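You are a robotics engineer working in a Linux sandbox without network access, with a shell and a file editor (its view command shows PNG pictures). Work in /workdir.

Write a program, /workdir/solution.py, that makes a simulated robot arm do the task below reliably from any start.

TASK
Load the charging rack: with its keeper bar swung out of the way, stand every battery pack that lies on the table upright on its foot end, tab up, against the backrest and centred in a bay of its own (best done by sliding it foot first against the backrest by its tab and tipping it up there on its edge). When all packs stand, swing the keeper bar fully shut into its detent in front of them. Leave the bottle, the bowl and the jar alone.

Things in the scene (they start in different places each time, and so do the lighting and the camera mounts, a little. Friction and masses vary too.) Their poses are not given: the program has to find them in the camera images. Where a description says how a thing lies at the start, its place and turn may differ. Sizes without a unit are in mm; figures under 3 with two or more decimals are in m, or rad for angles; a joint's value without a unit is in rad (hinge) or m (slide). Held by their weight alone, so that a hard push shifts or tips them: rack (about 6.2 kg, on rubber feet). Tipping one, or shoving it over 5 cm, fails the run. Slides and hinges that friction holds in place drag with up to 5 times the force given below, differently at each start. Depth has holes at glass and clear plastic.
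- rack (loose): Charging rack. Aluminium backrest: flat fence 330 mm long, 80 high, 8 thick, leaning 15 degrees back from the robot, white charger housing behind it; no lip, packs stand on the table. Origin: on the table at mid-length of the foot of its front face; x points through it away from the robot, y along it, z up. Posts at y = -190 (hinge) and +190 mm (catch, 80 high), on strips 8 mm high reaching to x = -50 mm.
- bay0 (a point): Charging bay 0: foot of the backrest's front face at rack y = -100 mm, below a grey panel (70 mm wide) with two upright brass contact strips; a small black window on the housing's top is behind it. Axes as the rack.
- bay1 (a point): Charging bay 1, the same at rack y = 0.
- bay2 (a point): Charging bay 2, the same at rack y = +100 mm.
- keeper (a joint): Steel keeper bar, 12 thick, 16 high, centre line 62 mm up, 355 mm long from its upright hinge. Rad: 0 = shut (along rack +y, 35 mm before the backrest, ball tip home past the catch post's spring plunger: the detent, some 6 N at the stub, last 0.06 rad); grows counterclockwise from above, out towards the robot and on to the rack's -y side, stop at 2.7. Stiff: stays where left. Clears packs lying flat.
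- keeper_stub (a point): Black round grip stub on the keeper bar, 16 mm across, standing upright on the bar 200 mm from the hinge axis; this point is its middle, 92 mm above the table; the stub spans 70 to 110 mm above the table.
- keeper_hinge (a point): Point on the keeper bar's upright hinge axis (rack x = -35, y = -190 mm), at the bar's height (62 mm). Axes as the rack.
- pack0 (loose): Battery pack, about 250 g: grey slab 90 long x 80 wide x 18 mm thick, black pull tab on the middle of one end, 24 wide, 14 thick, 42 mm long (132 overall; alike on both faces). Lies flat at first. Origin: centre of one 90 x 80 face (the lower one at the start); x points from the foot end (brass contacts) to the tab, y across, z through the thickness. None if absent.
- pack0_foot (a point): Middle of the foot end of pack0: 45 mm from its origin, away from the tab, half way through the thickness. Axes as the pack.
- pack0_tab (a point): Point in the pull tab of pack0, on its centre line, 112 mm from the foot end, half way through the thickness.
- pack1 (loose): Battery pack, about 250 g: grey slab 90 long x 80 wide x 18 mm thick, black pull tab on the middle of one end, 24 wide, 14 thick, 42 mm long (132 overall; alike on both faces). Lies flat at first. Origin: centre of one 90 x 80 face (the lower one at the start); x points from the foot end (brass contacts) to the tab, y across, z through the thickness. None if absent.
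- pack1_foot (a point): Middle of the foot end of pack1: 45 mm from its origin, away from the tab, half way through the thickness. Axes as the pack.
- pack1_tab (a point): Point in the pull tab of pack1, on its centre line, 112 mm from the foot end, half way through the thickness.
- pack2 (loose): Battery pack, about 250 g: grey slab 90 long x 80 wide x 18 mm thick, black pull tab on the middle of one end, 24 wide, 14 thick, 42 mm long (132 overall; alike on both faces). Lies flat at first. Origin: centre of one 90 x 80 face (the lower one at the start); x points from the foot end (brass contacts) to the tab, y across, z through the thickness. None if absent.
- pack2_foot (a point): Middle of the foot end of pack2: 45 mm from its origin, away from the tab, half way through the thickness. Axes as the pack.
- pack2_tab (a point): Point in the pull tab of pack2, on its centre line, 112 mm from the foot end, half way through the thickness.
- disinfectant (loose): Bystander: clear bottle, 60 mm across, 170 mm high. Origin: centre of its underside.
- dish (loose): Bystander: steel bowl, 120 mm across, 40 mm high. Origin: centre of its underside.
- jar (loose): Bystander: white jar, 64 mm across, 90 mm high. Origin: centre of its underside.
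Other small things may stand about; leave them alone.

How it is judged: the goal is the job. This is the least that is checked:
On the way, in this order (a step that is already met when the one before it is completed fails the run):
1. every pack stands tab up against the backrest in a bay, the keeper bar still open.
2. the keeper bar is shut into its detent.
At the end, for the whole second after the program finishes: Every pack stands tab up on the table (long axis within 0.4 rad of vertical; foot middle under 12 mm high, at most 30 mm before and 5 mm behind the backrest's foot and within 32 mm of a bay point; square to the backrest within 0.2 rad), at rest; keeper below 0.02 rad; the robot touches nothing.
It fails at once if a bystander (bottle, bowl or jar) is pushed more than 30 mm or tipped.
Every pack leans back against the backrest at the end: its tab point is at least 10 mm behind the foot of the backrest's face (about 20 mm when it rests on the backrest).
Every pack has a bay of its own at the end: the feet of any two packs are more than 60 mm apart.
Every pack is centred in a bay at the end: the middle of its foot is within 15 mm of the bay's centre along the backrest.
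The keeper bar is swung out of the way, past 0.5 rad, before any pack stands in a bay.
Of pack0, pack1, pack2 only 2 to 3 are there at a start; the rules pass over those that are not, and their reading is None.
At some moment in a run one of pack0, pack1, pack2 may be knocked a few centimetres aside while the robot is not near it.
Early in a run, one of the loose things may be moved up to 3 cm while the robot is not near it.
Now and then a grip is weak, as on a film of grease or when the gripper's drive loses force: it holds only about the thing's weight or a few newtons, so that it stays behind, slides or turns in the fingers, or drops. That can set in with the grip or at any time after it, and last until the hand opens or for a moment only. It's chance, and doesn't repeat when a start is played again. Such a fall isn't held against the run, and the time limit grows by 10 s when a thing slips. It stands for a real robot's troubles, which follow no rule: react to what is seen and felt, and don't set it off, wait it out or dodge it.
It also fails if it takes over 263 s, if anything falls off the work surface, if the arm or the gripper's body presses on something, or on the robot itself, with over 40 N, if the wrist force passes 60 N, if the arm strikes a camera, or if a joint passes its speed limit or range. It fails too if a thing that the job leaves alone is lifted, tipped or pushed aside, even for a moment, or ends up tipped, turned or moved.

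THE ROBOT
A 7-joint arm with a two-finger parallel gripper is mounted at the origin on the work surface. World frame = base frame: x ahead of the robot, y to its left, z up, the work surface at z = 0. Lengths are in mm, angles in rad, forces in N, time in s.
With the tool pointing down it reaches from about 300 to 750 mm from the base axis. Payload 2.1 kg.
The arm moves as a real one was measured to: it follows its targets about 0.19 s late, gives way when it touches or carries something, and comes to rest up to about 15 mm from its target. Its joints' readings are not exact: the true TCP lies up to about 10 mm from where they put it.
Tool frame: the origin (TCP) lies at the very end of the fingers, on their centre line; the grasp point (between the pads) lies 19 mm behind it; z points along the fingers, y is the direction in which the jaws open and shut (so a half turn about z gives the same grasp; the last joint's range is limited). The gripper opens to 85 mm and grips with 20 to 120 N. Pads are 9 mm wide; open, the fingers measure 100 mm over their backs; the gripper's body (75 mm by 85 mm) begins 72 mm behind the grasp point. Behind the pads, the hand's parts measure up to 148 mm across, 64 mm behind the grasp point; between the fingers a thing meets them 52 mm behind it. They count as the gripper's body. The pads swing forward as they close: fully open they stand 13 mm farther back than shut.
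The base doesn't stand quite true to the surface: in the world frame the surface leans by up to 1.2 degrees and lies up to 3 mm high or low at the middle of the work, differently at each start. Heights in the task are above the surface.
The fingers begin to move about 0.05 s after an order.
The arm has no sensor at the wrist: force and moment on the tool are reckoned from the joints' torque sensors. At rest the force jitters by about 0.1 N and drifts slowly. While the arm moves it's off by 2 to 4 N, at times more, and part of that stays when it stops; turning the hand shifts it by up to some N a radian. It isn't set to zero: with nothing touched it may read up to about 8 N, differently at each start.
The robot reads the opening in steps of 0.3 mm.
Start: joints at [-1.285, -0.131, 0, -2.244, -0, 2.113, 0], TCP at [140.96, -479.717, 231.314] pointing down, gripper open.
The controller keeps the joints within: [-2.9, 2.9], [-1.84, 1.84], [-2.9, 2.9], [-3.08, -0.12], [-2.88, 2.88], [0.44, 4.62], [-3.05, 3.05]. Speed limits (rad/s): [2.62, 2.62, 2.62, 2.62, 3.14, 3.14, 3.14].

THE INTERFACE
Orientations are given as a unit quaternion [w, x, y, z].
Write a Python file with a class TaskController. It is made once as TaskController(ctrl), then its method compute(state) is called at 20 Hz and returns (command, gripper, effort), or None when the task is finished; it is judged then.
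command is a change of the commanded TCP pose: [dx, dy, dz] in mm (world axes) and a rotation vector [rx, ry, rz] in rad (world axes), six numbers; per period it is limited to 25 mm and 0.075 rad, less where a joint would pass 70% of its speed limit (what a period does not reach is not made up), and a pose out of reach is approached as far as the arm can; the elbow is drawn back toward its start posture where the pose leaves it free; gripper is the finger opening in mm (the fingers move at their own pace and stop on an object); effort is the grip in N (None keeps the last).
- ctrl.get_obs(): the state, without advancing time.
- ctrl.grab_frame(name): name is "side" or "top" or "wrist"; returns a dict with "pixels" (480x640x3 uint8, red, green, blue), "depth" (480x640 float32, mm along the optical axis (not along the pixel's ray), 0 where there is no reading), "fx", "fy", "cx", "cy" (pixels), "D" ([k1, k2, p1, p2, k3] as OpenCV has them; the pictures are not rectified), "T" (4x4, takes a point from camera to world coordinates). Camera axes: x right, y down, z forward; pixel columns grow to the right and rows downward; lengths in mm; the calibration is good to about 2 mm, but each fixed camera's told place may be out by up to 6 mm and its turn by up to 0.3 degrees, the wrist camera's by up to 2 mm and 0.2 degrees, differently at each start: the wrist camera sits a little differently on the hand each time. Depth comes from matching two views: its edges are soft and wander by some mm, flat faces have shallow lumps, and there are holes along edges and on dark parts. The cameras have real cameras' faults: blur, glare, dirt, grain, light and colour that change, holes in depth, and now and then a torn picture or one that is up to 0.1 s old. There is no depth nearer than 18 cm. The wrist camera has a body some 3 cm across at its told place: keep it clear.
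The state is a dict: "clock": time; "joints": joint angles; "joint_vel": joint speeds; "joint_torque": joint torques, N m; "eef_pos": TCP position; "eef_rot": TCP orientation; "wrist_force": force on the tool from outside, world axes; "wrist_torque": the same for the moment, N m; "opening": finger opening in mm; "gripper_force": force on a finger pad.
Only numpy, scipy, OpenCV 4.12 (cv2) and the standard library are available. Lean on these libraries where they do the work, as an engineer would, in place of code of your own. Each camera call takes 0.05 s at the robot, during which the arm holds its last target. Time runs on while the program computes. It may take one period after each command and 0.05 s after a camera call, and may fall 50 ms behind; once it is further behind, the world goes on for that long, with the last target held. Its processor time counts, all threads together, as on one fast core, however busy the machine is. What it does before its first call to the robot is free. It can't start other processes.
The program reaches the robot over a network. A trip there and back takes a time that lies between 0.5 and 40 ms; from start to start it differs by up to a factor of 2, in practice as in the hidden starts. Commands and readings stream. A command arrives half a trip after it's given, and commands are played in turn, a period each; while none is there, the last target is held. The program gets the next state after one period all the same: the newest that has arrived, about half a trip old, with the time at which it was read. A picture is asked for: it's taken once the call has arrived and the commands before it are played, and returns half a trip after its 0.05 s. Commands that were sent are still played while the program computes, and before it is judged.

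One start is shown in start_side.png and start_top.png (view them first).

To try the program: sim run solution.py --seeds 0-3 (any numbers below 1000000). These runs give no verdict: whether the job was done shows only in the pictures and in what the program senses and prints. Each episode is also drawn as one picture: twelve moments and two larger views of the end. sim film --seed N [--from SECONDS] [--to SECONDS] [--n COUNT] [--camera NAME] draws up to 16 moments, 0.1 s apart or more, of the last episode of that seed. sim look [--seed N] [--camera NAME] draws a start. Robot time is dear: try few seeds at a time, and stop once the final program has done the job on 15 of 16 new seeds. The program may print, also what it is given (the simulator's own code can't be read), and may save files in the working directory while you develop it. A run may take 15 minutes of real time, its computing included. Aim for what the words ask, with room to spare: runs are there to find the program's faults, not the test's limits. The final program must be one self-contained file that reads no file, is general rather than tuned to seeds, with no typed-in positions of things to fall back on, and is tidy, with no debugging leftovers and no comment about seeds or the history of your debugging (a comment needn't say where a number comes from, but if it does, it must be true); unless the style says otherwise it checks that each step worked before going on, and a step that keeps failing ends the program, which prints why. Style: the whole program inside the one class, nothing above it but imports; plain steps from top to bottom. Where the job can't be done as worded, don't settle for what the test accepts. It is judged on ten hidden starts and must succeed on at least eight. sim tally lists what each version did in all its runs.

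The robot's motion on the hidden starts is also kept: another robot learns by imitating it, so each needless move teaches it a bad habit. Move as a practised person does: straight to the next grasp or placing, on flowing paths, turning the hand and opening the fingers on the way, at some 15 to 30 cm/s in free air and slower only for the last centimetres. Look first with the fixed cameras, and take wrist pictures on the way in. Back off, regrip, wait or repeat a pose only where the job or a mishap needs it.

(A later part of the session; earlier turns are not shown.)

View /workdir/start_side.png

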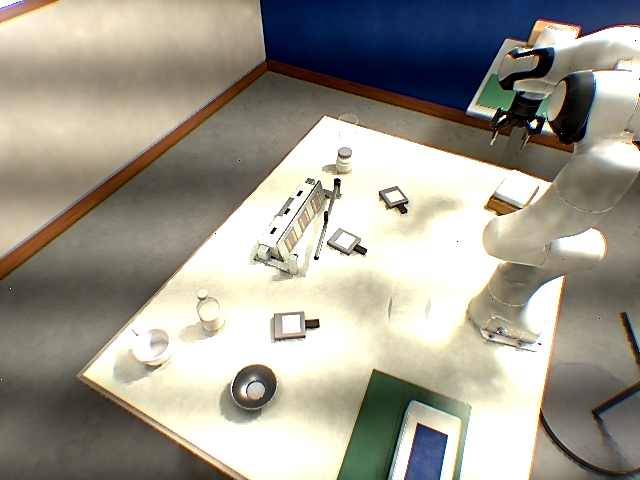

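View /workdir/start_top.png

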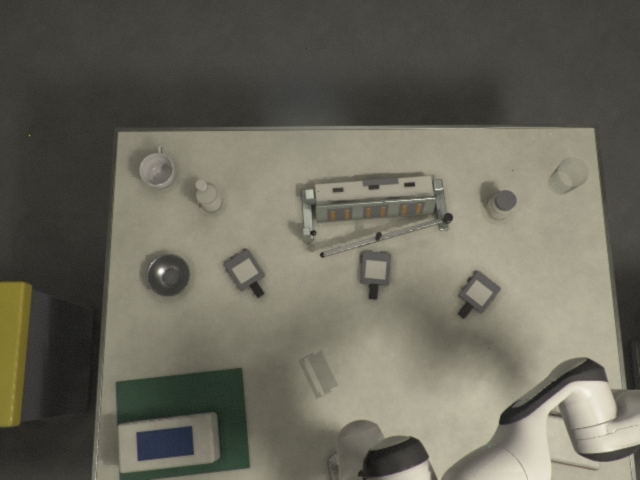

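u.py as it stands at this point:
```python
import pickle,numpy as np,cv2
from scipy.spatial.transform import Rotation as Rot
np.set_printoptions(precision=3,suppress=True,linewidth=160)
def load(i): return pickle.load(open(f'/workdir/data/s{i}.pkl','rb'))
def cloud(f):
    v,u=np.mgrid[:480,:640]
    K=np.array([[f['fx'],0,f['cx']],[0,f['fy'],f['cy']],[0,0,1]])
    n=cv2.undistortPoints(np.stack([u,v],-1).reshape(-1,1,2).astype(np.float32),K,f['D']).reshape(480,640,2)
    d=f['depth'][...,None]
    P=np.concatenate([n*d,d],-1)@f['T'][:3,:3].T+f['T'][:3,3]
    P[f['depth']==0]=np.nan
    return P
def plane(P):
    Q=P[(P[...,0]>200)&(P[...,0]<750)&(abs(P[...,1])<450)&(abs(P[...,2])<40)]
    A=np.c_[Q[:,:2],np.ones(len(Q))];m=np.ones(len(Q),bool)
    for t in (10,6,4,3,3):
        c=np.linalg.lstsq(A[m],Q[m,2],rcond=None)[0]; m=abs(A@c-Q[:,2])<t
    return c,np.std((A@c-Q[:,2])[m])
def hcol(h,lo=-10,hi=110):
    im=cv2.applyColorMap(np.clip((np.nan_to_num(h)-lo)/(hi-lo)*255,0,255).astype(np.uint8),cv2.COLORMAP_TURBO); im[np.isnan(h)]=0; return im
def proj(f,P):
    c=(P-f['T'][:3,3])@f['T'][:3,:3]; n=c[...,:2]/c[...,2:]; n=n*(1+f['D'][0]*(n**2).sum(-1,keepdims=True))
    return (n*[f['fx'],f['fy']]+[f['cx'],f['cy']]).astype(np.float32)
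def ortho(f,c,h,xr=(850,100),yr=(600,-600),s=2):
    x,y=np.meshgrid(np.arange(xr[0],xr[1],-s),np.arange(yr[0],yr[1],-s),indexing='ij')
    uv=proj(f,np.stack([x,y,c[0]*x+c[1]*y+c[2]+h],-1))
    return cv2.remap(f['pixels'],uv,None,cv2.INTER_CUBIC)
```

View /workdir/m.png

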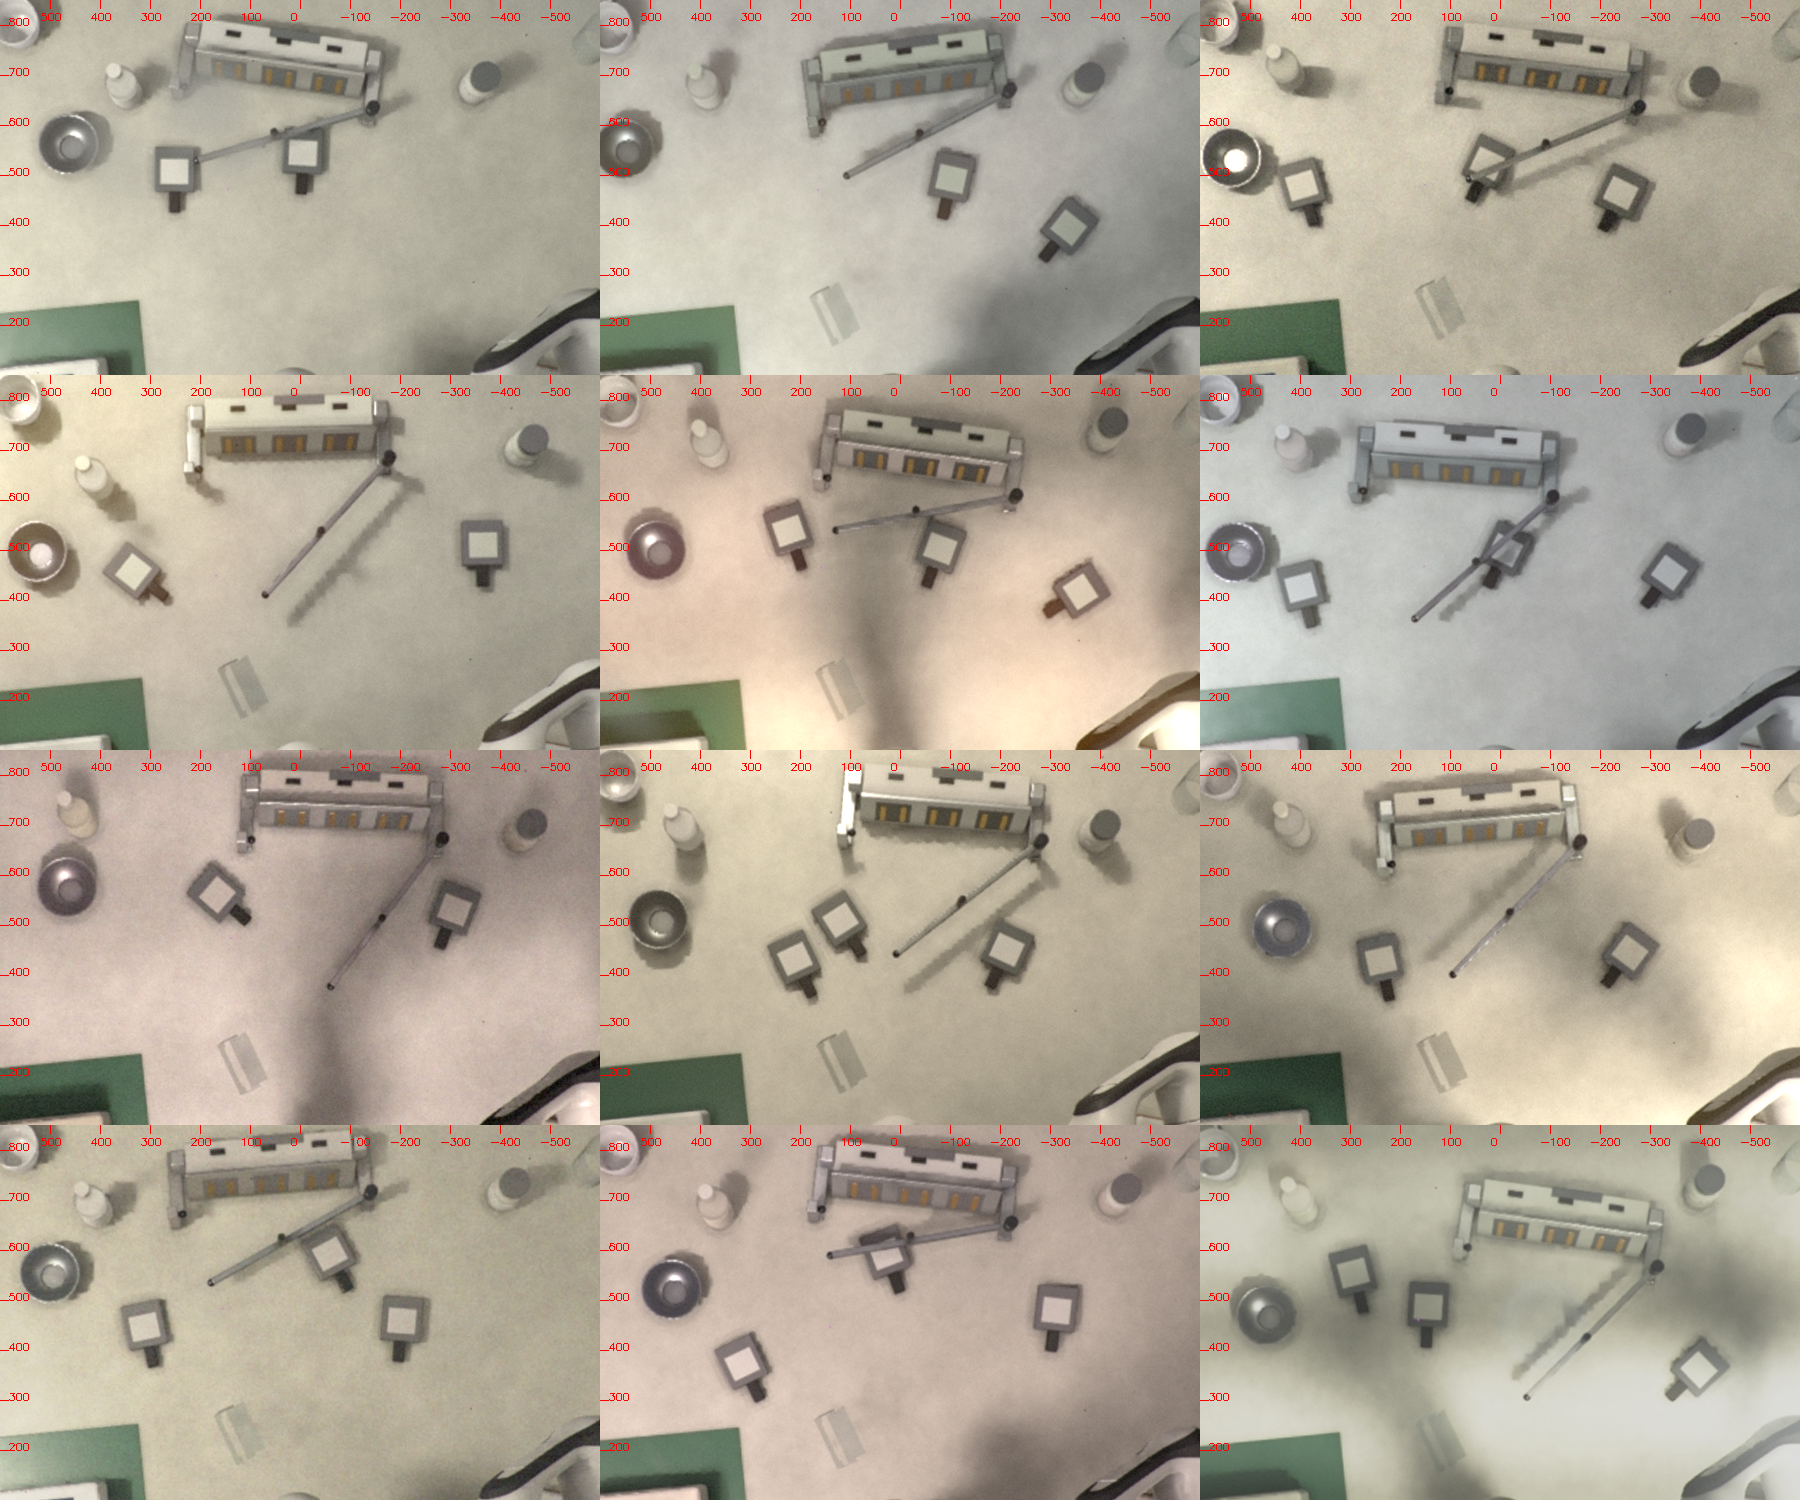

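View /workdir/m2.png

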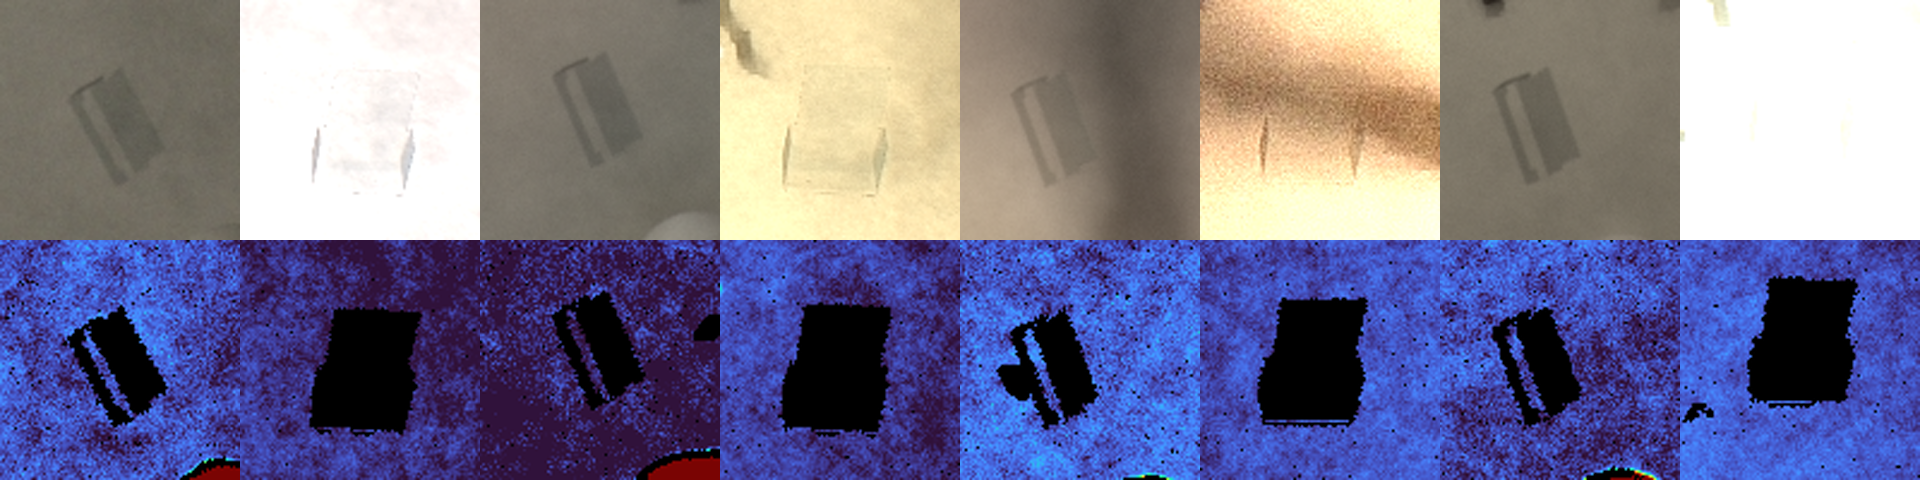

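```bash
cd /workdir; cat > ex.py <<'E'
import pickle, numpy as np
from scipy.spatial.transform import Rotation as Rot
def hand(yaw,tilt=0): return Rot.from_euler('z',yaw)*Rot.from_euler('y',-tilt)*Rot.from_euler('x',np.pi)
class TaskController:
    def __init__(s, ctrl):
        s.c=ctrl; s.g=s.run(); s.log=[]; s.fr={}; s.op=85; s.ef=20
    def compute(s, st):
        s.st=st
        r=next(s.g,None)
        if r is None: pickle.dump((s.log,s.fr),open('/workdir/data/ex.pkl','wb'))
        else: s.log.append(dict(st,p=s.p.copy(),R=s.R.as_rotvec(),op=s.op))
        return r
    def step(s,p,R):
        d=np.r_[p-s.p,(R*s.R.inv()).as_rotvec()]; s.p,s.R=np.array(p,float),R
        return d,s.op,s.ef
    def go(s,p,R,T,hold=0):
        p0,R0=s.p,s.R; rv=(R*R0.inv()).as_rotvec(); n=int(T*20)
        for i in range(1,n+1):
            u=i/n;u=u*u*(3-2*u)
            yield s.step(p0+(np.array(p)-p0)*u,Rot.from_rotvec(rv*u)*R0)
        for i in range(int(hold*20)): yield s.step(s.p,s.R)
        print(round(s.st['clock'],2),s.p.round(1),(s.st['eef_pos']-s.p).round(1),(Rot.from_quat(s.st['eef_rot'],scalar_first=True)*s.R.inv()).as_rotvec().round(3),s.st['wrist_force'].round(1),s.st['opening'],round(s.st['gripper_force'],1))
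    def pic(s,k):
        s.fr[k]={n:s.c.grab_frame(n) for n in('wrist','top','side')}; s.fr[k]['st']=s.c.get_obs()
    def run(s):
        s.p=s.st['eef_pos'].copy(); s.R=Rot.from_quat(s.st['eef_rot'],scalar_first=True)
        yield from s.go([450,-368,200],hand(0),2,1); s.pic('a')
        yield from s.go([530,-30,220],hand(0,.2),2,1); s.pic('b')
        yield from s.go([640,20,200],hand(0,.2),1,1); s.pic('c')
        yield from s.go([445,-368,120],hand(0),2.5,1); s.pic('d')
        s.op=60
        yield from s.go([445,-368,40],hand(0),1,1); s.pic('e')
        yield from s.go([445,-368,-15],hand(0),3,1); s.pic('f')
        yield from s.go([445,-368,2],hand(0),1,.5)
        s.op=0
        yield from s.go([445,-368,2],hand(0),1); s.pic('g')
        yield from s.go([445,-368,45],hand(0),1.5,1); s.pic('h')
        yield from s.go([445,-368,90],hand(0),1.5,1); s.pic('i')
        s.op=23
        yield from s.go([445,-368,90],hand(0),1); s.pic('j')
        s.op=50
        yield from s.go([445,-368,90],hand(0),1)
E
sim run ex.py --seeds 3
```

```text
seed 3: ran (31.07 s)
  peaks (forces smoothed over 0.04 s; joint_speed as a share of its limit): {'wrist_N': 8.42, 'joint_speed': 0.2}
  printed:
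    2.98 [ 450. -368.  200.] [-2.3  4.4 -2.3] [ 0.008 -0.005 -0.017] [-0.2  0.  -0.4] 84.903 0.0
    6.26 [530. -30. 220.] [-0.3  0.2 -3.7] [0.014 0.02  0.008] [1.6 0.3 0.4] 84.903 0.0
    8.53 [640.  20. 200.] [-3.7 -0.9 -4.1] [ 0.007 -0.001  0.006] [ 0.1  0.2 -0.5] 84.903 0.0
    12.31 [ 445. -368.  120.] [-1.2  0.4 -2.3] [-0.012 -0.009 -0.011] [ 0.   0.5 -0.9] 84.903 0.0
    14.58 [ 445. -368.   40.] [-3.2  2.3 -1.7] [ 0.008  0.014 -0.01 ] [-0.3  0.5  0.8] 60.02300000000001 0.0
    18.86 [ 445. -368.  -15.] [-3.4  3.6  8.6] [ 0.011  0.009 -0.009] [-2.   3.6  8.4] 60.02300000000001 3.6
    20.63 [ 445. -368.    2.] [-1.2  1.8 -6.1] [ 0.008  0.004 -0.007] [-0.5  0.9  0.3] 60.02300000000001 0.0
    21.63 [ 445. -368.    2.] [-0.1 -0.9 -3.4] [ 0.003  0.    -0.007] [-0.2  0.7 -0.3] 23.014000000000003 20.1
    24.41 [ 445. -368.   45.] [  4.3  -1.1 -11.5] [ 0.001 -0.008 -0.004] [ 1.4  0.6 -3.6] 23.014000000000003 19.7
    27.18 [ 445. -368.   90.] [  2.1   0.8 -13.1] [ 0.005 -0.007 -0.003] [ 0.8  0.7 -4.1] 23.014000000000003 20.2
    28.46 [ 445. -368.   90.] [  2.1   0.7 -13. ] [ 0.005 -0.007 -0.003] [ 0.7  0.5 -3.9] 23.014000000000003 18.0
    29.73 [ 445. -368.   90.] [ 3.9 -0.8 -6.8] [-0.001 -0.015 -0.004] [ 0.3  0.8 -0.4] 50.071000000000005 0.0
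seed 3 drawn, picture: /workdir/pics/film_13_3.png
1 run
```

```bash
cd /workdir; python3 -c "
from u import *
L,F=pickle.load(open('data/ex.pkl','rb'))
W=[F[k]['wrist']['pixels'][...,::-1] for k in 'abcdeghi']+[hcol(cloud(F['b']['wrist'])[...,2])]
cv2.imwrite('m.png',np.vstack([np.hstack(W[k:k+3]) for k in (0,3,6)]))
for l in L[0:70:3]+L[290:420:4]: print(round(l['clock'],2),l['p'],l['eef_pos']-l['p'],l['wrist_force'],round(l['opening'],1))
for k in 'abcd': 
  P=cloud(F[k]['wrist']);c,s=plane(P);print(k,c,c@[445,-368,1],s)
"; sim film --seed 3 --from 21 --to 30 --n 6
```

View /workdir/m.png

View /workdir/pics/film_13_3.png

```text
0.0 [ 141.148 -478.133  229.758] [-0.57  -0.203  0.055] [1.58  0.589 1.311] 85.5
0.13 [ 149.242 -475.247  228.979] [-8.674 -3.088  0.828] [1.502 0.61  1.277] 84.9
0.28 [ 165.689 -469.382  227.394] [-24.294  -8.683   2.387] [1.015 0.514 1.747] 84.9
0.43 [ 188.925 -461.097  225.155] [-39.936 -14.091   4.052] [0.264 0.059 0.446] 84.9
0.58 [ 217.382 -450.949  222.413] [-51.185 -17.353   5.533] [ 0.124 -0.739  0.723] 84.9
0.73 [ 249.494 -439.498  219.319] [-58.958 -18.726   6.804] [ 1.112 -0.959 -0.986] 84.9
0.88 [ 283.695 -427.303  216.024] [-64.642 -18.794   7.154] [ 0.627 -0.92  -0.07 ] 84.9
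1.03 [ 318.418 -414.921  212.678] [-68.345 -17.613   6.152] [ 0.692 -0.693 -0.839] 84.9
1.18 [ 352.097 -402.911  209.433] [-69.106 -15.809   5.584] [-0.499 -0.64  -0.189] 84.9
1.33 [ 383.165 -391.833  206.44 ] [-66.153 -13.883   5.715] [0.371 0.114 0.72 ] 84.9
1.48 [ 410.056 -382.244  203.849] [-59.749 -10.952   5.45 ] [ 0.803 -0.232 -0.804] 84.9
1.63 [ 431.203 -374.703  201.811] [-49.983  -6.914   4.505] [-0.043  0.223 -0.184] 84.9
1.78 [ 445.04  -369.769  200.478] [-37.047  -2.385   2.96 ] [ 0.491 -0.173 -0.065] 84.9
1.93 [ 450. -368.  200.] [-21.442   2.07    0.823] [ 0.215 -0.111 -0.159] 84.9
2.08 [ 450. -368.  200.] [-8.035  5.433 -1.251] [ 0.939  0.417 -0.85 ] 84.9
2.23 [ 450. -368.  200.] [-2.346  6.418 -2.392] [-0.538  0.619 -0.297] 84.9
2.38 [ 450. -368.  200.] [-1.666  5.822 -2.375] [-0.809  0.225 -0.101] 84.9
2.53 [ 450. -368.  200.] [-2.04   4.887 -2.162] [-0.375  0.071 -0.452] 84.9
2.68 [ 450. -368.  200.] [-2.219  4.561 -2.193] [-0.568  0.219 -0.507] 84.9
2.83 [ 450. -368.  200.] [-2.247  4.504 -2.271] [-0.399  0.133 -0.368] 84.9
2.98 [ 450.147 -367.377  200.037] [-2.464  3.752 -2.361] [-0.191  0.038 -0.385] 84.9
3.41 [ 452.24  -358.536  200.56 ] [-4.694 -5.36  -2.924] [-0.041 -0.184 -0.376] 84.9
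3.56 [ 456.493 -340.569  201.623] [ -8.252 -22.438  -4.037] [-0.415 -0.354 -0.267] 84.9
3.71 [ 462.5   -315.188  203.125] [ -9.914 -42.081  -5.667] [-1.246 -1.175 -0.488] 84.9
15.86 [ 445.    -368.      24.504] [-2.236  2.536  8.505] [1.155 0.037 1.069] 60.0
16.06 [ 445.    -368.      19.311] [-2.282  2.621  8.833] [ 0.819 -0.433  0.622] 60.0
16.26 [ 445.    -368.      13.874] [-2.324  2.711  9.192] [0.12  0.048 1.664] 60.0
16.46 [ 445.    -368.       8.389] [-2.429  2.796  9.353] [ 0.029 -0.519  1.392] 60.0
16.66 [ 445.   -368.      3.05] [-2.574  2.951  9.196] [-0.406  0.028  0.49 ] 60.0
16.86 [ 445.    -368.      -1.947] [-2.798  3.127  8.744] [-0.825  0.02   0.004] 60.0
17.06 [ 445.    -368.      -6.406] [-3.037  3.352  8.024] [0.315 0.775 0.833] 60.0
17.26 [ 445.    -368.     -10.132] [-3.3    3.578  7.047] [1.161 0.982 0.955] 60.0
17.46 [ 445.    -368.     -12.929] [-3.394  3.595  6.574] [-1.946  3.228  6.327] 60.0
17.66 [ 445.    -368.     -14.601] [-3.391  3.616  8.238] [-1.941  3.034  7.02 ] 60.0
17.86 [ 445. -368.  -15.] [-3.401  3.603  8.633] [-1.934  3.235  7.37 ] 60.0
18.06 [ 445. -368.  -15.] [-3.421  3.603  8.611] [-2.101  3.332  7.642] 60.0
18.26 [ 445. -368.  -15.] [-3.42   3.593  8.622] [-2.03   3.31   7.991] 60.0
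18.46 [ 445. -368.  -15.] [-3.437  3.596  8.61 ] [-1.983  3.343  8.176] 60.0
18.66 [ 445. -368.  -15.] [-3.445  3.586  8.606] [-2.     3.398  8.335] 60.0
18.86 [ 445.    -368.     -14.877] [-3.449  3.583  8.481] [-2.007  3.576  8.434] 60.0
19.33 [ 445.    -368.     -12.344] [-3.46   3.576  5.943] [-2.176  3.533  8.744] 60.0
19.53 [ 445.    -368.      -7.771] [-3.46   3.573  1.367] [-2.257  3.518  8.823] 60.0
19.73 [ 445.   -368.     -2.79] [-3.419  3.54  -3.517] [-2.097  3.415  6.83 ] 60.0
19.93 [ 445.    -368.       0.967] [-3.332  3.506 -7.131] [-0.334  2.216  3.398] 60.0
20.13 [ 445. -368.    2.] [-2.391  2.814 -7.44 ] [0.318 0.837 0.876] 60.0
20.33 [ 445. -368.    2.] [-1.283  1.945 -6.362] [-0.717  0.629  0.766] 60.0
20.53 [ 445. -368.    2.] [-1.17   1.846 -6.126] [-0.633  0.903  0.276] 60.0
20.73 [ 445. -368.    2.] [-1.181  1.834 -6.134] [-0.624  0.796  0.373] 59.4
20.93 [ 445. -368.    2.] [-0.583 -0.675 -4.054] [ 0.501 -0.587  2.171] 30.5
21.13 [ 445. -368.    2.] [-0.137 -0.87  -3.375] [-0.24   0.648 -0.374] 23.0
21.33 [ 445. -368.    2.] [-0.126 -0.875 -3.364] [-0.228  0.653 -0.313] 23.0
21.53 [ 445. -368.    2.] [-0.134 -0.869 -3.373] [-0.205  0.664 -0.355] 23.0
22.01 [ 445.    -368.       3.204] [-0.137 -0.871 -4.574] [-0.126  0.658 -0.23 ] 23.0
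22.21 [ 445.    -368.       7.931] [-0.129 -0.868 -9.297] [-0.123  0.636 -0.319] 23.0
22.41 [ 445.    -368.      15.104] [ -0.081  -0.884 -16.393] [-0.295  0.786 -1.309] 23.0
22.61 [ 445.  -368.    23.5] [  0.988  -1.392 -22.636] [-0.214  0.16  -2.298] 23.0
22.81 [ 445.    -368.      31.896] [  2.37   -1.069 -24.556] [ 0.469  1.503 -2.822] 23.0
a [  0.025  -0.02  -19.131] -0.645871774678735 0.7924023978625525
b [  0.038  -0.015 -17.492] 4.865994659704555 0.8143548866799363
c [  0.041  -0.013 -19.616] 3.4763934437332793 0.8037753334687717
d [  0.026  -0.018 -18.689] -0.6240014121473187 0.7254453328608488
picture: /workdir/pics/part_0_3.png
```

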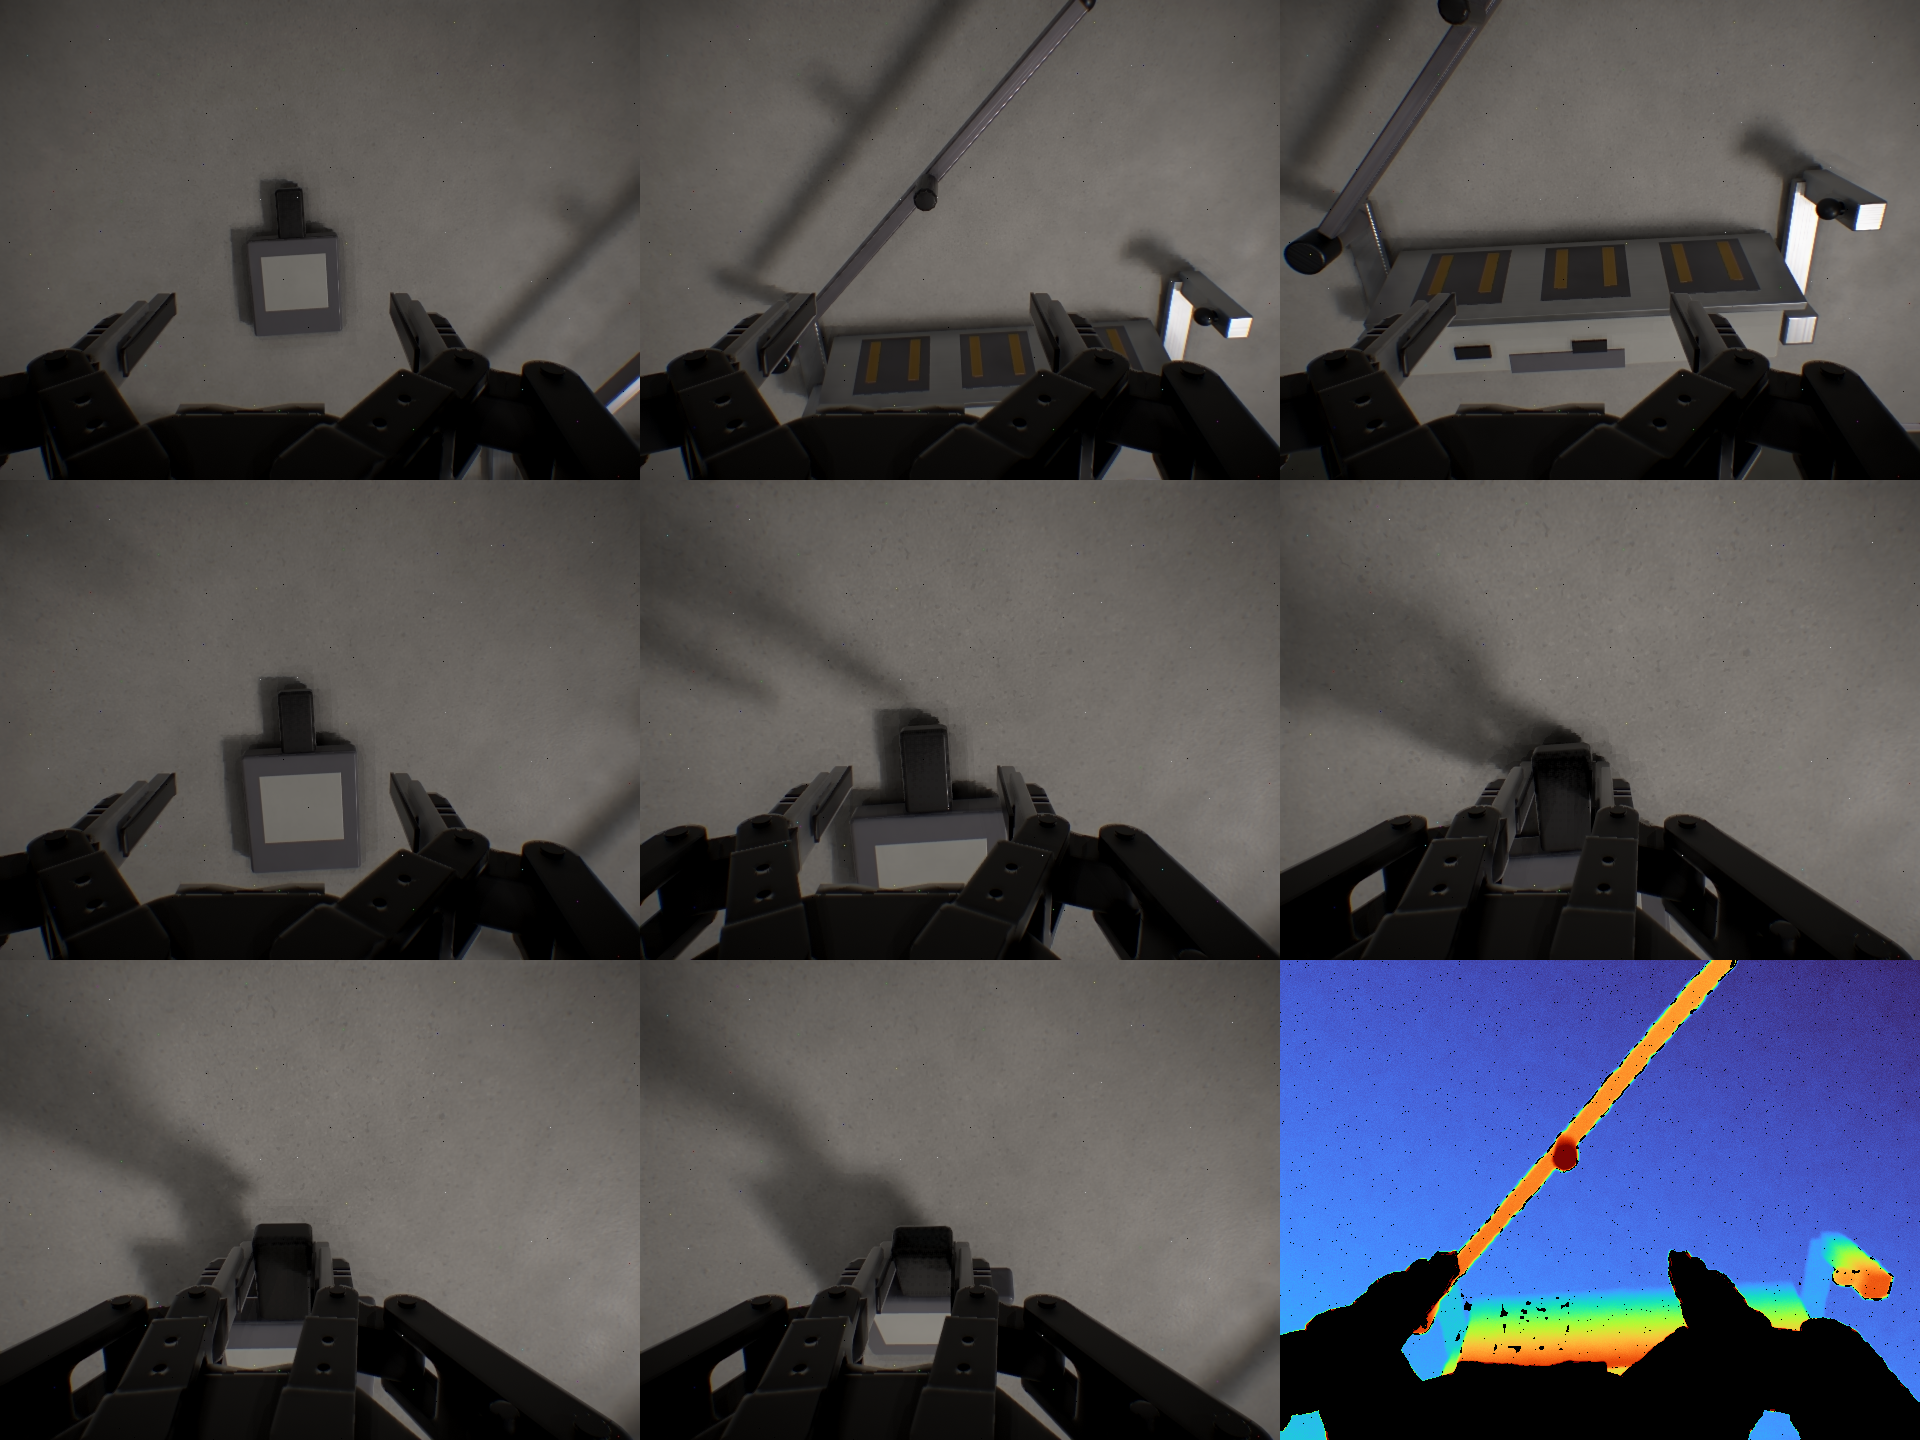

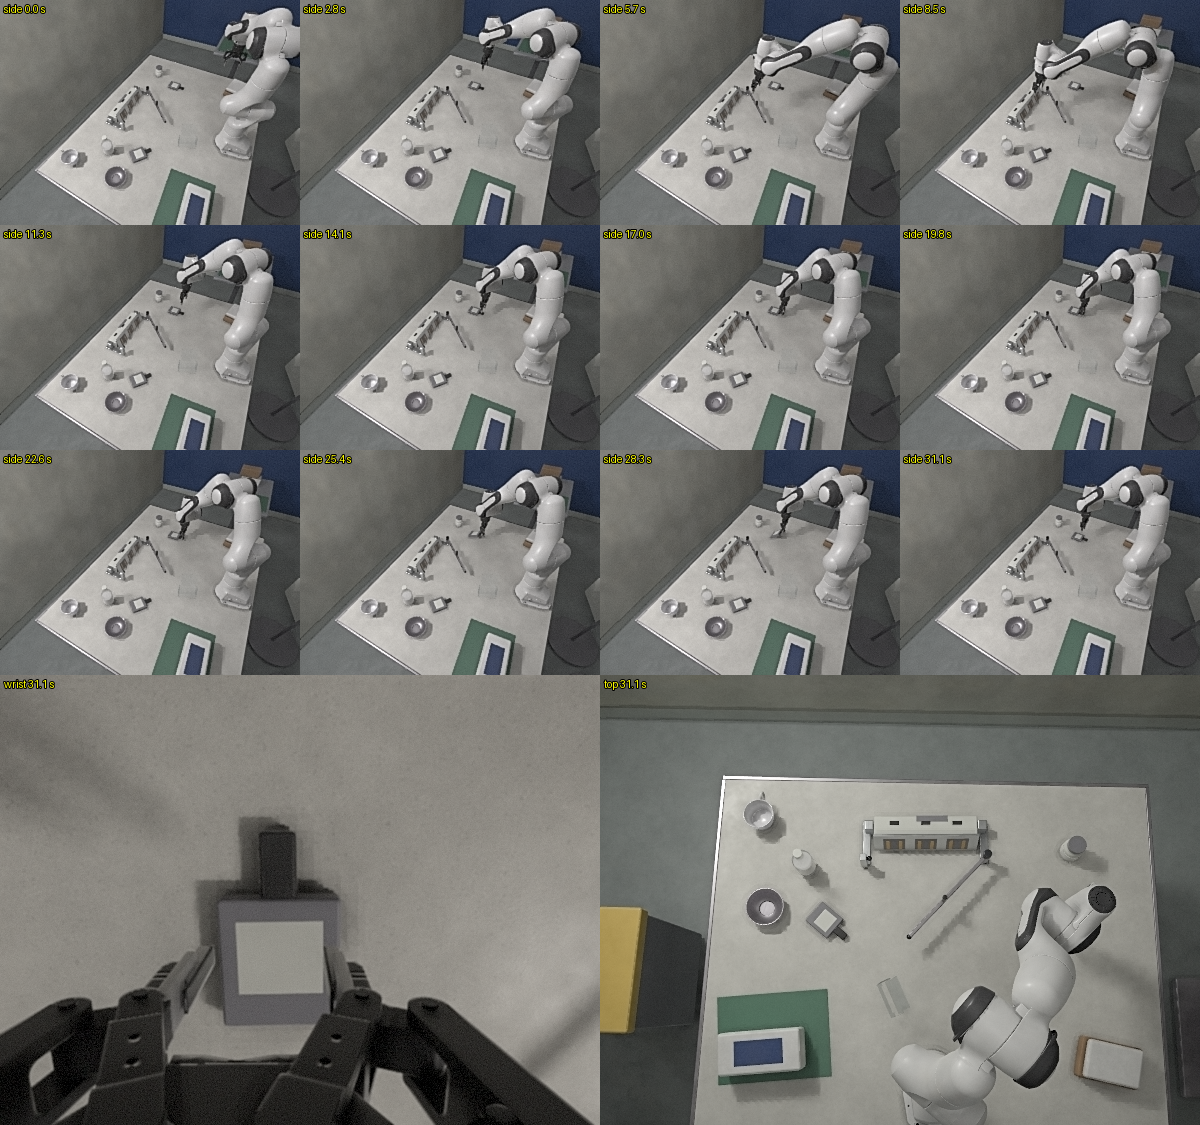

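```bash
cd /workdir; python3 -c "
from u import *
L,F=pickle.load(open('data/ex.pkl','rb'))
I=[]
for k in 'ghij':
  f=F[k]['side'];u,v=proj(f,np.array([490,-368,40.])).astype(int)
  I.append(cv2.resize(f['pixels'][v-40:v+30,u-40:u+40,::-1],None,fx=6,fy=6,interpolation=cv2.INTER_CUBIC))
  f=F[k]['top'];P=cloud(f);c,_=plane(P);h=P[...,2]-P[...,:2]@c[:2]-c[2]
  for n in('side',):
    P=cloud(F[k][n]);c,_=plane(P);h=P[...,2]-P[...,:2]@c[:2]-c[2]
    print(k,[ (x,np.round(np.median(h[(abs(P[...,0]-x)<5)&(abs(P[...,1]+368)<25)]))) for x in range(470,580,10)])
J=[]
for k in 'ad':
  f=F[k]['wrist'];c,_=plane(cloud(f));J.append(ortho(f,c,18,(600,400),(-270,-470),.25)[...,::-1]*2)
f=F['c']['wrist'];P=cloud(f);c,_=plane(P);h=P[...,2]-P[...,:2]@c[:2]-c[2]
m=(abs(P[...,1]-20)<60)&(P[...,0]>660)
print([(x,np.round(np.median(h[m&(abs(P[...,0]-x)<2)]))) for x in range(670,800,5)])
cv2.imwrite('m.png',np.vstack([np.hstack(I),np.hstack(J+[np.zeros((800,320,3),np.uint8)])]))
for l in L[405:520:4]: print(round(l['clock'],2),l['p'],l['eef_pos'],l['wrist_force'],l['wrist_torque'],round(l['opening'],1))
" 2>/dev/null
```

View /workdir/m.png

```text
g [(470, np.float64(25.0)), (480, np.float64(21.0)), (490, np.float64(16.0)), (500, np.float64(16.0)), (510, np.float64(15.0)), (520, np.float64(12.0)), (530, np.float64(13.0)), (540, np.float64(13.0)), (550, np.float64(13.0)), (560, np.float64(9.0)), (570, np.float64(3.0))]
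h [(470, np.float64(38.0)), (480, np.float64(42.0)), (490, np.float64(38.0)), (500, np.float64(33.0)), (510, np.float64(29.0)), (520, np.float64(26.0)), (530, np.float64(22.0)), (540, np.float64(18.0)), (550, np.float64(15.0)), (560, np.float64(7.0)), (570, np.float64(1.0))]
i [(470, np.float64(45.0)), (480, np.float64(15.0)), (490, np.float64(54.0)), (500, np.float64(46.0)), (510, np.float64(40.0)), (520, np.float64(25.0)), (530, np.float64(14.0)), (540, np.float64(2.0)), (550, np.float64(-4.0)), (560, np.float64(-0.0)), (570, np.float64(-0.0))]
j [(470, np.float64(20.0)), (480, np.float64(56.0)), (490, np.float64(47.0)), (500, np.float64(38.0)), (510, np.float64(32.0)), (520, np.float64(23.0)), (530, np.float64(14.0)), (540, np.float64(3.0)), (550, np.float64(-1.0)), (560, np.float64(0.0)), (570, np.float64(4.0))]
[(670, np.float64(-0.0)), (675, np.float64(-0.0)), (680, np.float64(-0.0)), (685, np.float64(-0.0)), (690, np.float64(0.0)), (695, np.float64(-0.0)), (700, np.float64(-0.0)), (705, np.float64(5.0)), (710, np.float64(23.0)), (715, np.float64(44.0)), (720, np.float64(64.0)), (725, np.float64(76.0)), (730, np.float64(79.0)), (735, np.float64(75.0)), (740, np.float64(69.0)), (745, np.float64(62.0)), (750, np.float64(55.0)), (755, np.float64(51.0)), (760, np.float64(51.0)), (765, np.float64(51.0)), (770, np.float64(51.0)), (775, np.float64(51.0)), (780, np.float64(51.0)), (785, np.float64(51.0)), (790, np.float64(51.0)), (795, np.float64(51.0))]
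22.16 [ 445.    -368.       6.472] [ 444.867 -368.87    -1.375] [-0.201  0.683 -0.334] [-0.008  0.229  0.039] 23.0
22.36 [ 445.    -368.      13.148] [ 444.88  -368.883   -1.34 ] [-0.139  0.592 -0.822] [-0.029  0.196  0.031] 23.0
22.56 [ 445.    -368.      21.353] [ 445.54  -369.187   -0.127] [-0.45   0.888 -1.842] [0.074 0.282 0.044] 23.0
22.76 [ 445.    -368.      29.864] [ 446.948 -369.348    5.4  ] [ 1.03   0.634 -2.53 ] [0.151 0.086 0.074] 23.0
22.96 [ 445.    -368.      37.457] [ 448.491 -368.566   14.003] [ 1.826  0.699 -2.512] [0.106 0.024 0.066] 23.0
23.16 [ 445.    -368.      42.911] [ 449.139 -368.776   22.757] [ 1.375  0.911 -3.153] [0.104 0.063 0.071] 23.0
23.36 [ 445. -368.   45.] [ 449.351 -368.904   29.402] [ 2.063  0.189 -2.744] [0.021 0.012 0.037] 23.0
23.56 [ 445. -368.   45.] [ 449.324 -369.045   33.025] [ 1.333  0.421 -3.541] [0.047 0.073 0.031] 23.0
23.76 [ 445. -368.   45.] [ 449.282 -369.053   33.517] [ 1.524  0.532 -3.656] [0.034 0.069 0.038] 23.0
23.96 [ 445. -368.   45.] [ 449.274 -369.06    33.529] [ 1.456  0.491 -3.637] [0.035 0.076 0.05 ] 23.0
24.16 [ 445. -368.   45.] [ 449.269 -369.06    33.525] [ 1.482  0.507 -3.67 ] [0.046 0.066 0.044] 23.0
24.36 [ 445. -368.   45.] [ 449.256 -369.073   33.52 ] [ 1.384  0.591 -3.633] [0.041 0.063 0.039] 23.0
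24.83 [ 445.    -368.      47.187] [ 449.255 -369.08    33.527] [ 1.39   0.598 -3.536] [0.053 0.062 0.038] 23.0
25.03 [ 445.    -368.      52.893] [ 449.148 -369.023   33.758] [ 1.349  0.948 -3.749] [0.052 0.088 0.053] 23.0
25.23 [ 445.   -368.     60.84] [ 448.905 -368.893   37.045] [ 1.088  1.212 -3.617] [0.086 0.093 0.062] 23.0
25.43 [ 445.    -368.      69.747] [ 448.838 -368.708   44.329] [ 0.737  0.22  -3.394] [-0.001  0.12   0.006] 23.0
25.63 [ 445.    -368.      78.333] [ 448.638 -368.462   53.33 ] [ 0.943 -0.31  -3.423] [-0.02   0.114 -0.001] 23.0
25.83 [ 445.   -368.     85.32] [ 448.246 -368.09    62.179] [ 1.45  -0.136 -3.169] [-0.015  0.074  0.005] 23.0
26.03 [ 445.    -368.      89.427] [ 447.775 -367.696   69.791] [ 0.495  0.101 -3.853] [-0.007  0.178  0.012] 23.0
26.23 [ 445. -368.   90.] [ 447.387 -367.373   75.075] [ 0.534  0.891 -3.909] [0.055 0.185 0.052] 23.0
26.43 [ 445. -368.   90.] [ 447.183 -367.295   76.971] [ 0.582  0.671 -3.785] [0.056 0.196 0.03 ] 23.0
26.63 [ 445. -368.   90.] [ 447.095 -367.245   76.951] [ 0.736  0.797 -4.02 ] [0.05  0.182 0.034] 23.0
26.83 [ 445. -368.   90.] [ 447.095 -367.24    76.947] [ 0.688  0.78  -4.033] [0.053 0.193 0.043] 23.0
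27.03 [ 445. -368.   90.] [ 447.102 -367.24    76.953] [ 0.751  0.72  -4.   ] [0.036 0.179 0.032] 23.0
27.51 [ 445. -368.   90.] [ 447.096 -367.24    76.95 ] [ 0.739  0.735 -4.012] [0.044 0.191 0.044] 23.0
27.71 [ 445. -368.   90.] [ 447.084 -367.249   76.947] [ 0.736  0.611 -4.078] [0.039 0.189 0.027] 23.0
27.91 [ 445. -368.   90.] [ 447.079 -367.249   76.944] [ 0.684  0.469 -3.793] [0.028 0.172 0.025] 23.0
28.11 [ 445. -368.   90.] [ 447.085 -367.254   76.948] [ 0.656  0.471 -3.876] [0.038 0.175 0.03 ] 23.0
28.31 [ 445. -368.   90.] [ 447.086 -367.243   76.946] [ 0.688  0.483 -3.867] [0.021 0.178 0.01 ] 23.0
```

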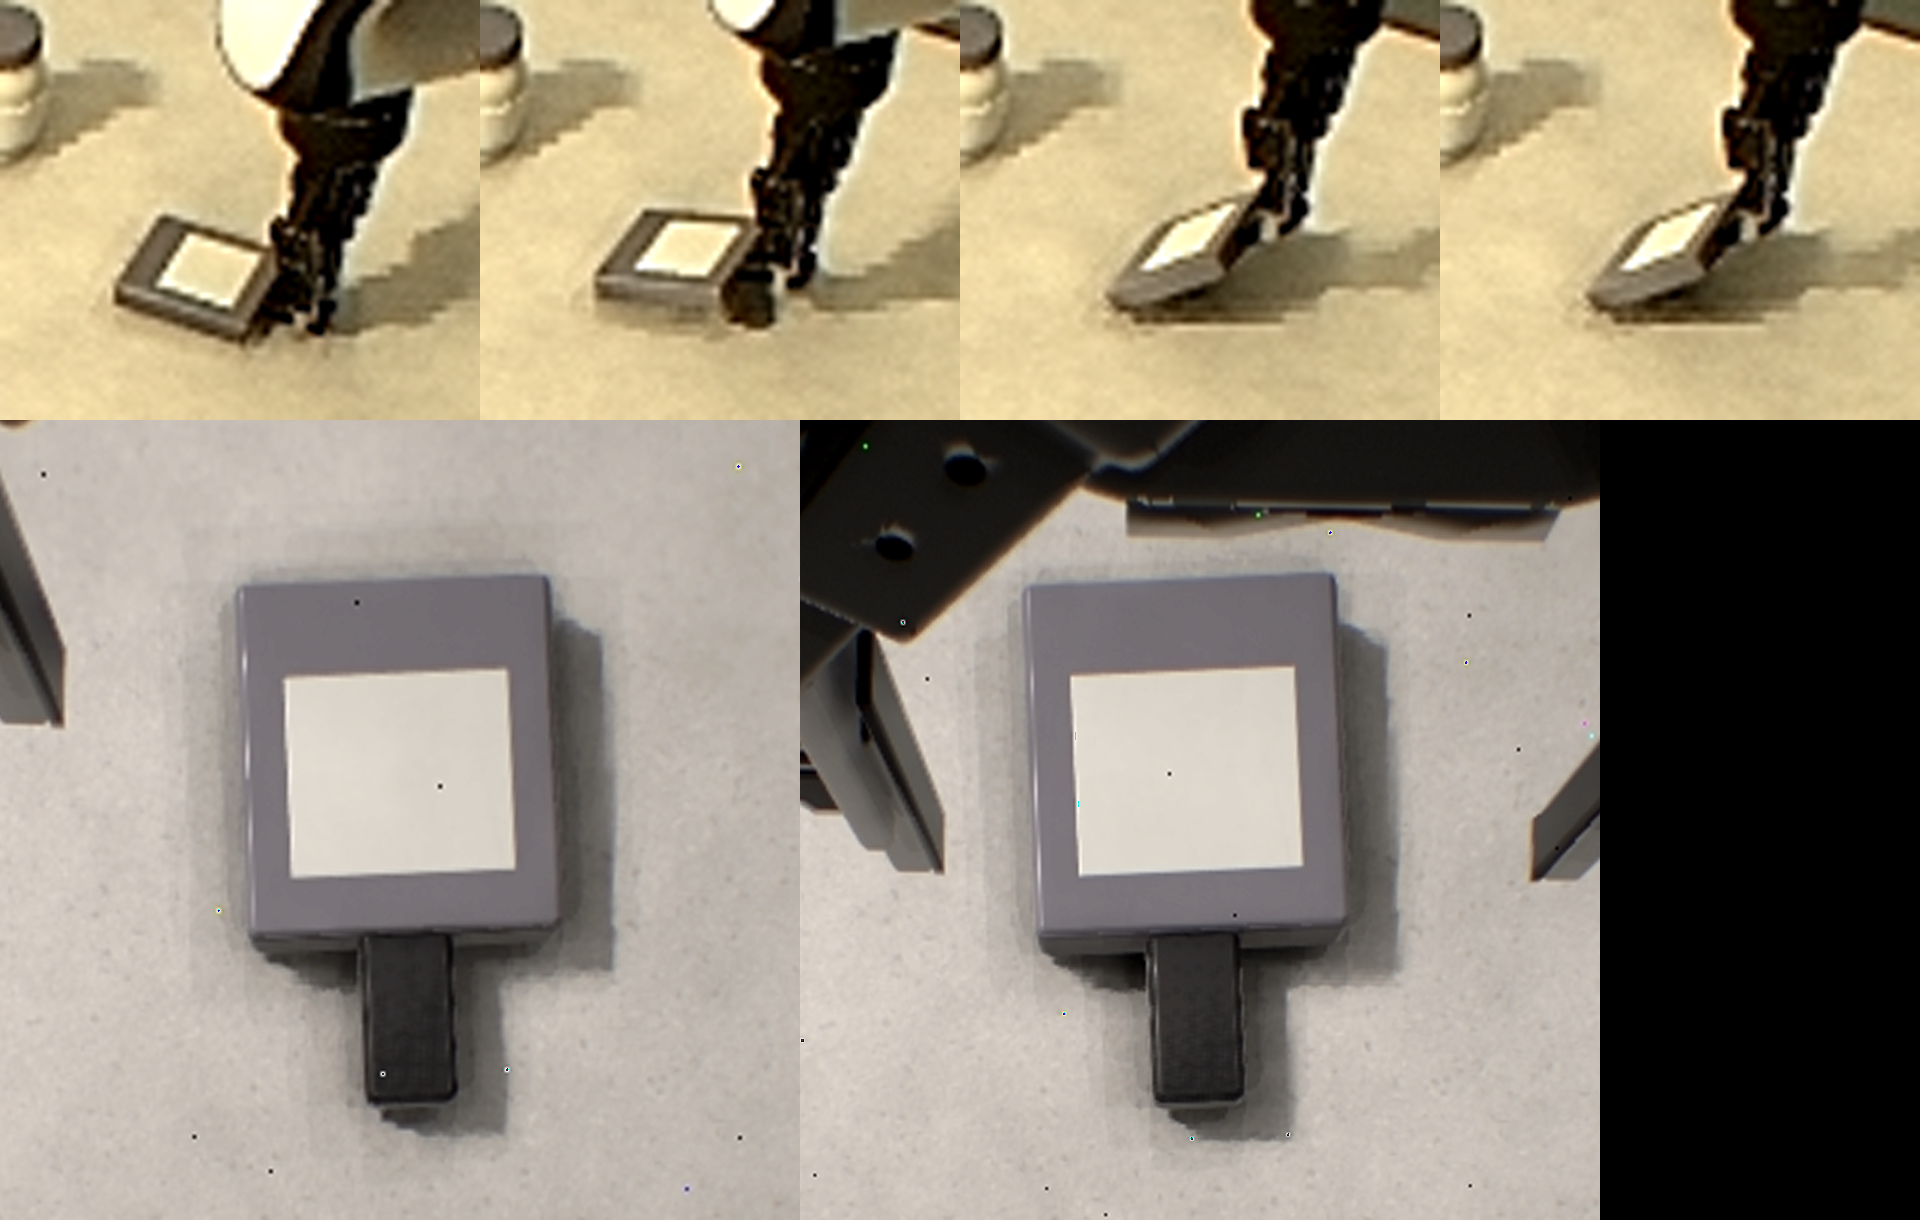

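```bash
cd /workdir; cat > fit.py <<'E'
from u import *
from scipy.optimize import least_squares
L,F=pickle.load(open('data/ex.pkl','rb'))
t=np.array([l['clock'] for l in L]);p=np.array([l['p'] for l in L]);e=np.array([l['eef_pos'] for l in L])
n=250
def sim(a,b):
    x=p[0].copy();y=x.copy();o=[x.copy()]
    for i in range(1,n):
        dt=t[i]-t[i-1]
        x+=(p[i-1]-x)*(1-np.exp(-dt/a)); y+=(x-y)*(1-np.exp(-dt/b)); o.append(y.copy())
    return np.array(o)
r=least_squares(lambda v:(sim(*v)-e[:n]).ravel(),[.1,.15]);print(r.x,r.fun.std(),abs(r.fun).max())
print((sim(*r.x)-e[:n])[::8].round(1))
def fk(q,tool=0):
    T=np.eye(4);H=np.pi/2
    for (a,d,al),th in zip([(0,333,0),(0,0,-H),(0,316,H),(82.5,0,H),(-82.5,384,-H),(0,0,H),(88,107+tool,H)],q):
        c,s,ca,sa=np.cos(th),np.sin(th),np.cos(al),np.sin(al)
        T=T@np.array([[c,-s,0,a],[s*ca,c*ca,-sa,-sa*d],[s*sa,c*sa,ca,ca*d],[0,0,0,1]])
    return T
tool=fk(L[0]['joints'])[2,3]-e[0,2];print(tool)
for r in (650,700,730,760,790):
  for tl in (0,.15,.3):
    def f(v):
        T=fk([0,v[0],0,v[1],0,v[2],0],tool);return [T[0,3]-r,T[2,3]-110,300*(T[0,2]-np.sin(tl))]
    s=least_squares(f,[.5,-1.8,2.3]);print(r,tl,s.x,round(s.cost,2))
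E
python3 fit.py
```

```text
[0.14 0.14] 4.4667457896792175 17.82120878555486
[[ 0.6  0.2 -0.1]
 [ 7.1  2.5 -0.8]
 [ 6.  -0.8 -1.7]
 [ 5.8 -6.8  0.5]
 [ 3.  -9.7 -0. ]
 [-1.5 -9.8  1.6]
 [-0.2 -6.5  2.6]
 [ 2.1 -4.6  2.3]
 [ 3.  -1.9  2.5]
 [-0.2 10.8  5.6]
 [-5.2  6.8  5. ]
 [-4.9 -0.   3.8]
 [-2.7 -3.4  3.6]
 [-1.4 -5.   3.9]
 [ 0.1  0.7  4. ]
 [ 0.3 -0.2  3.7]
 [12.3  3.2  0.4]
 [15.   0.7 -2.7]
 [ 1.8 -4.   4.7]
 [ 3.1  0.2  4. ]
 [ 3.7  0.9  4.1]
 [-1.4 -3.1  2.3]
 [-9.2 -1.2  6.4]
 [-7.6  5.7  6.3]
 [-3.2  9.2  4.8]
 [ 5.6  6.8  1.3]
 [ 6.7  5.3  2.3]
 [ 4.1  3.7  2.9]
 [ 1.6  0.1  2.2]
 [ 0.9 -0.6  1.7]
 [ 3.6 -3.1 -6. ]
 [ 3.6 -1.6  0.1]]
191.42486551681992
650 0 [ 0.444 -1.799  2.243] 0.0
650 0.15 [ 0.351 -1.994  2.495] 0.0
650 0.3 [ 0.29 -2.16  2.75] 0.0
700 0 [ 0.594 -1.554  2.148] 0.0
700 0.15 [ 0.485 -1.779  2.415] 0.0
700 0.3 [ 0.413 -1.964  2.677] 0.0
730 0 [ 0.697 -1.38   2.077] 0.0
730 0.15 [ 0.573 -1.635  2.357] 0.0
730 0.3 [ 0.491 -1.836  2.627] 0.0
760 0 [ 0.821 -1.166  1.987] 0.0
760 0.15 [ 0.669 -1.472  2.291] 0.0
760 0.3 [ 0.574 -1.697  2.571] 0.0
790 0 [ 0.997 -0.854  1.851] 0.0
790 0.15 [ 0.779 -1.282  2.211] 0.0
790 0.3 [ 0.665 -1.542  2.507] 0.0
```

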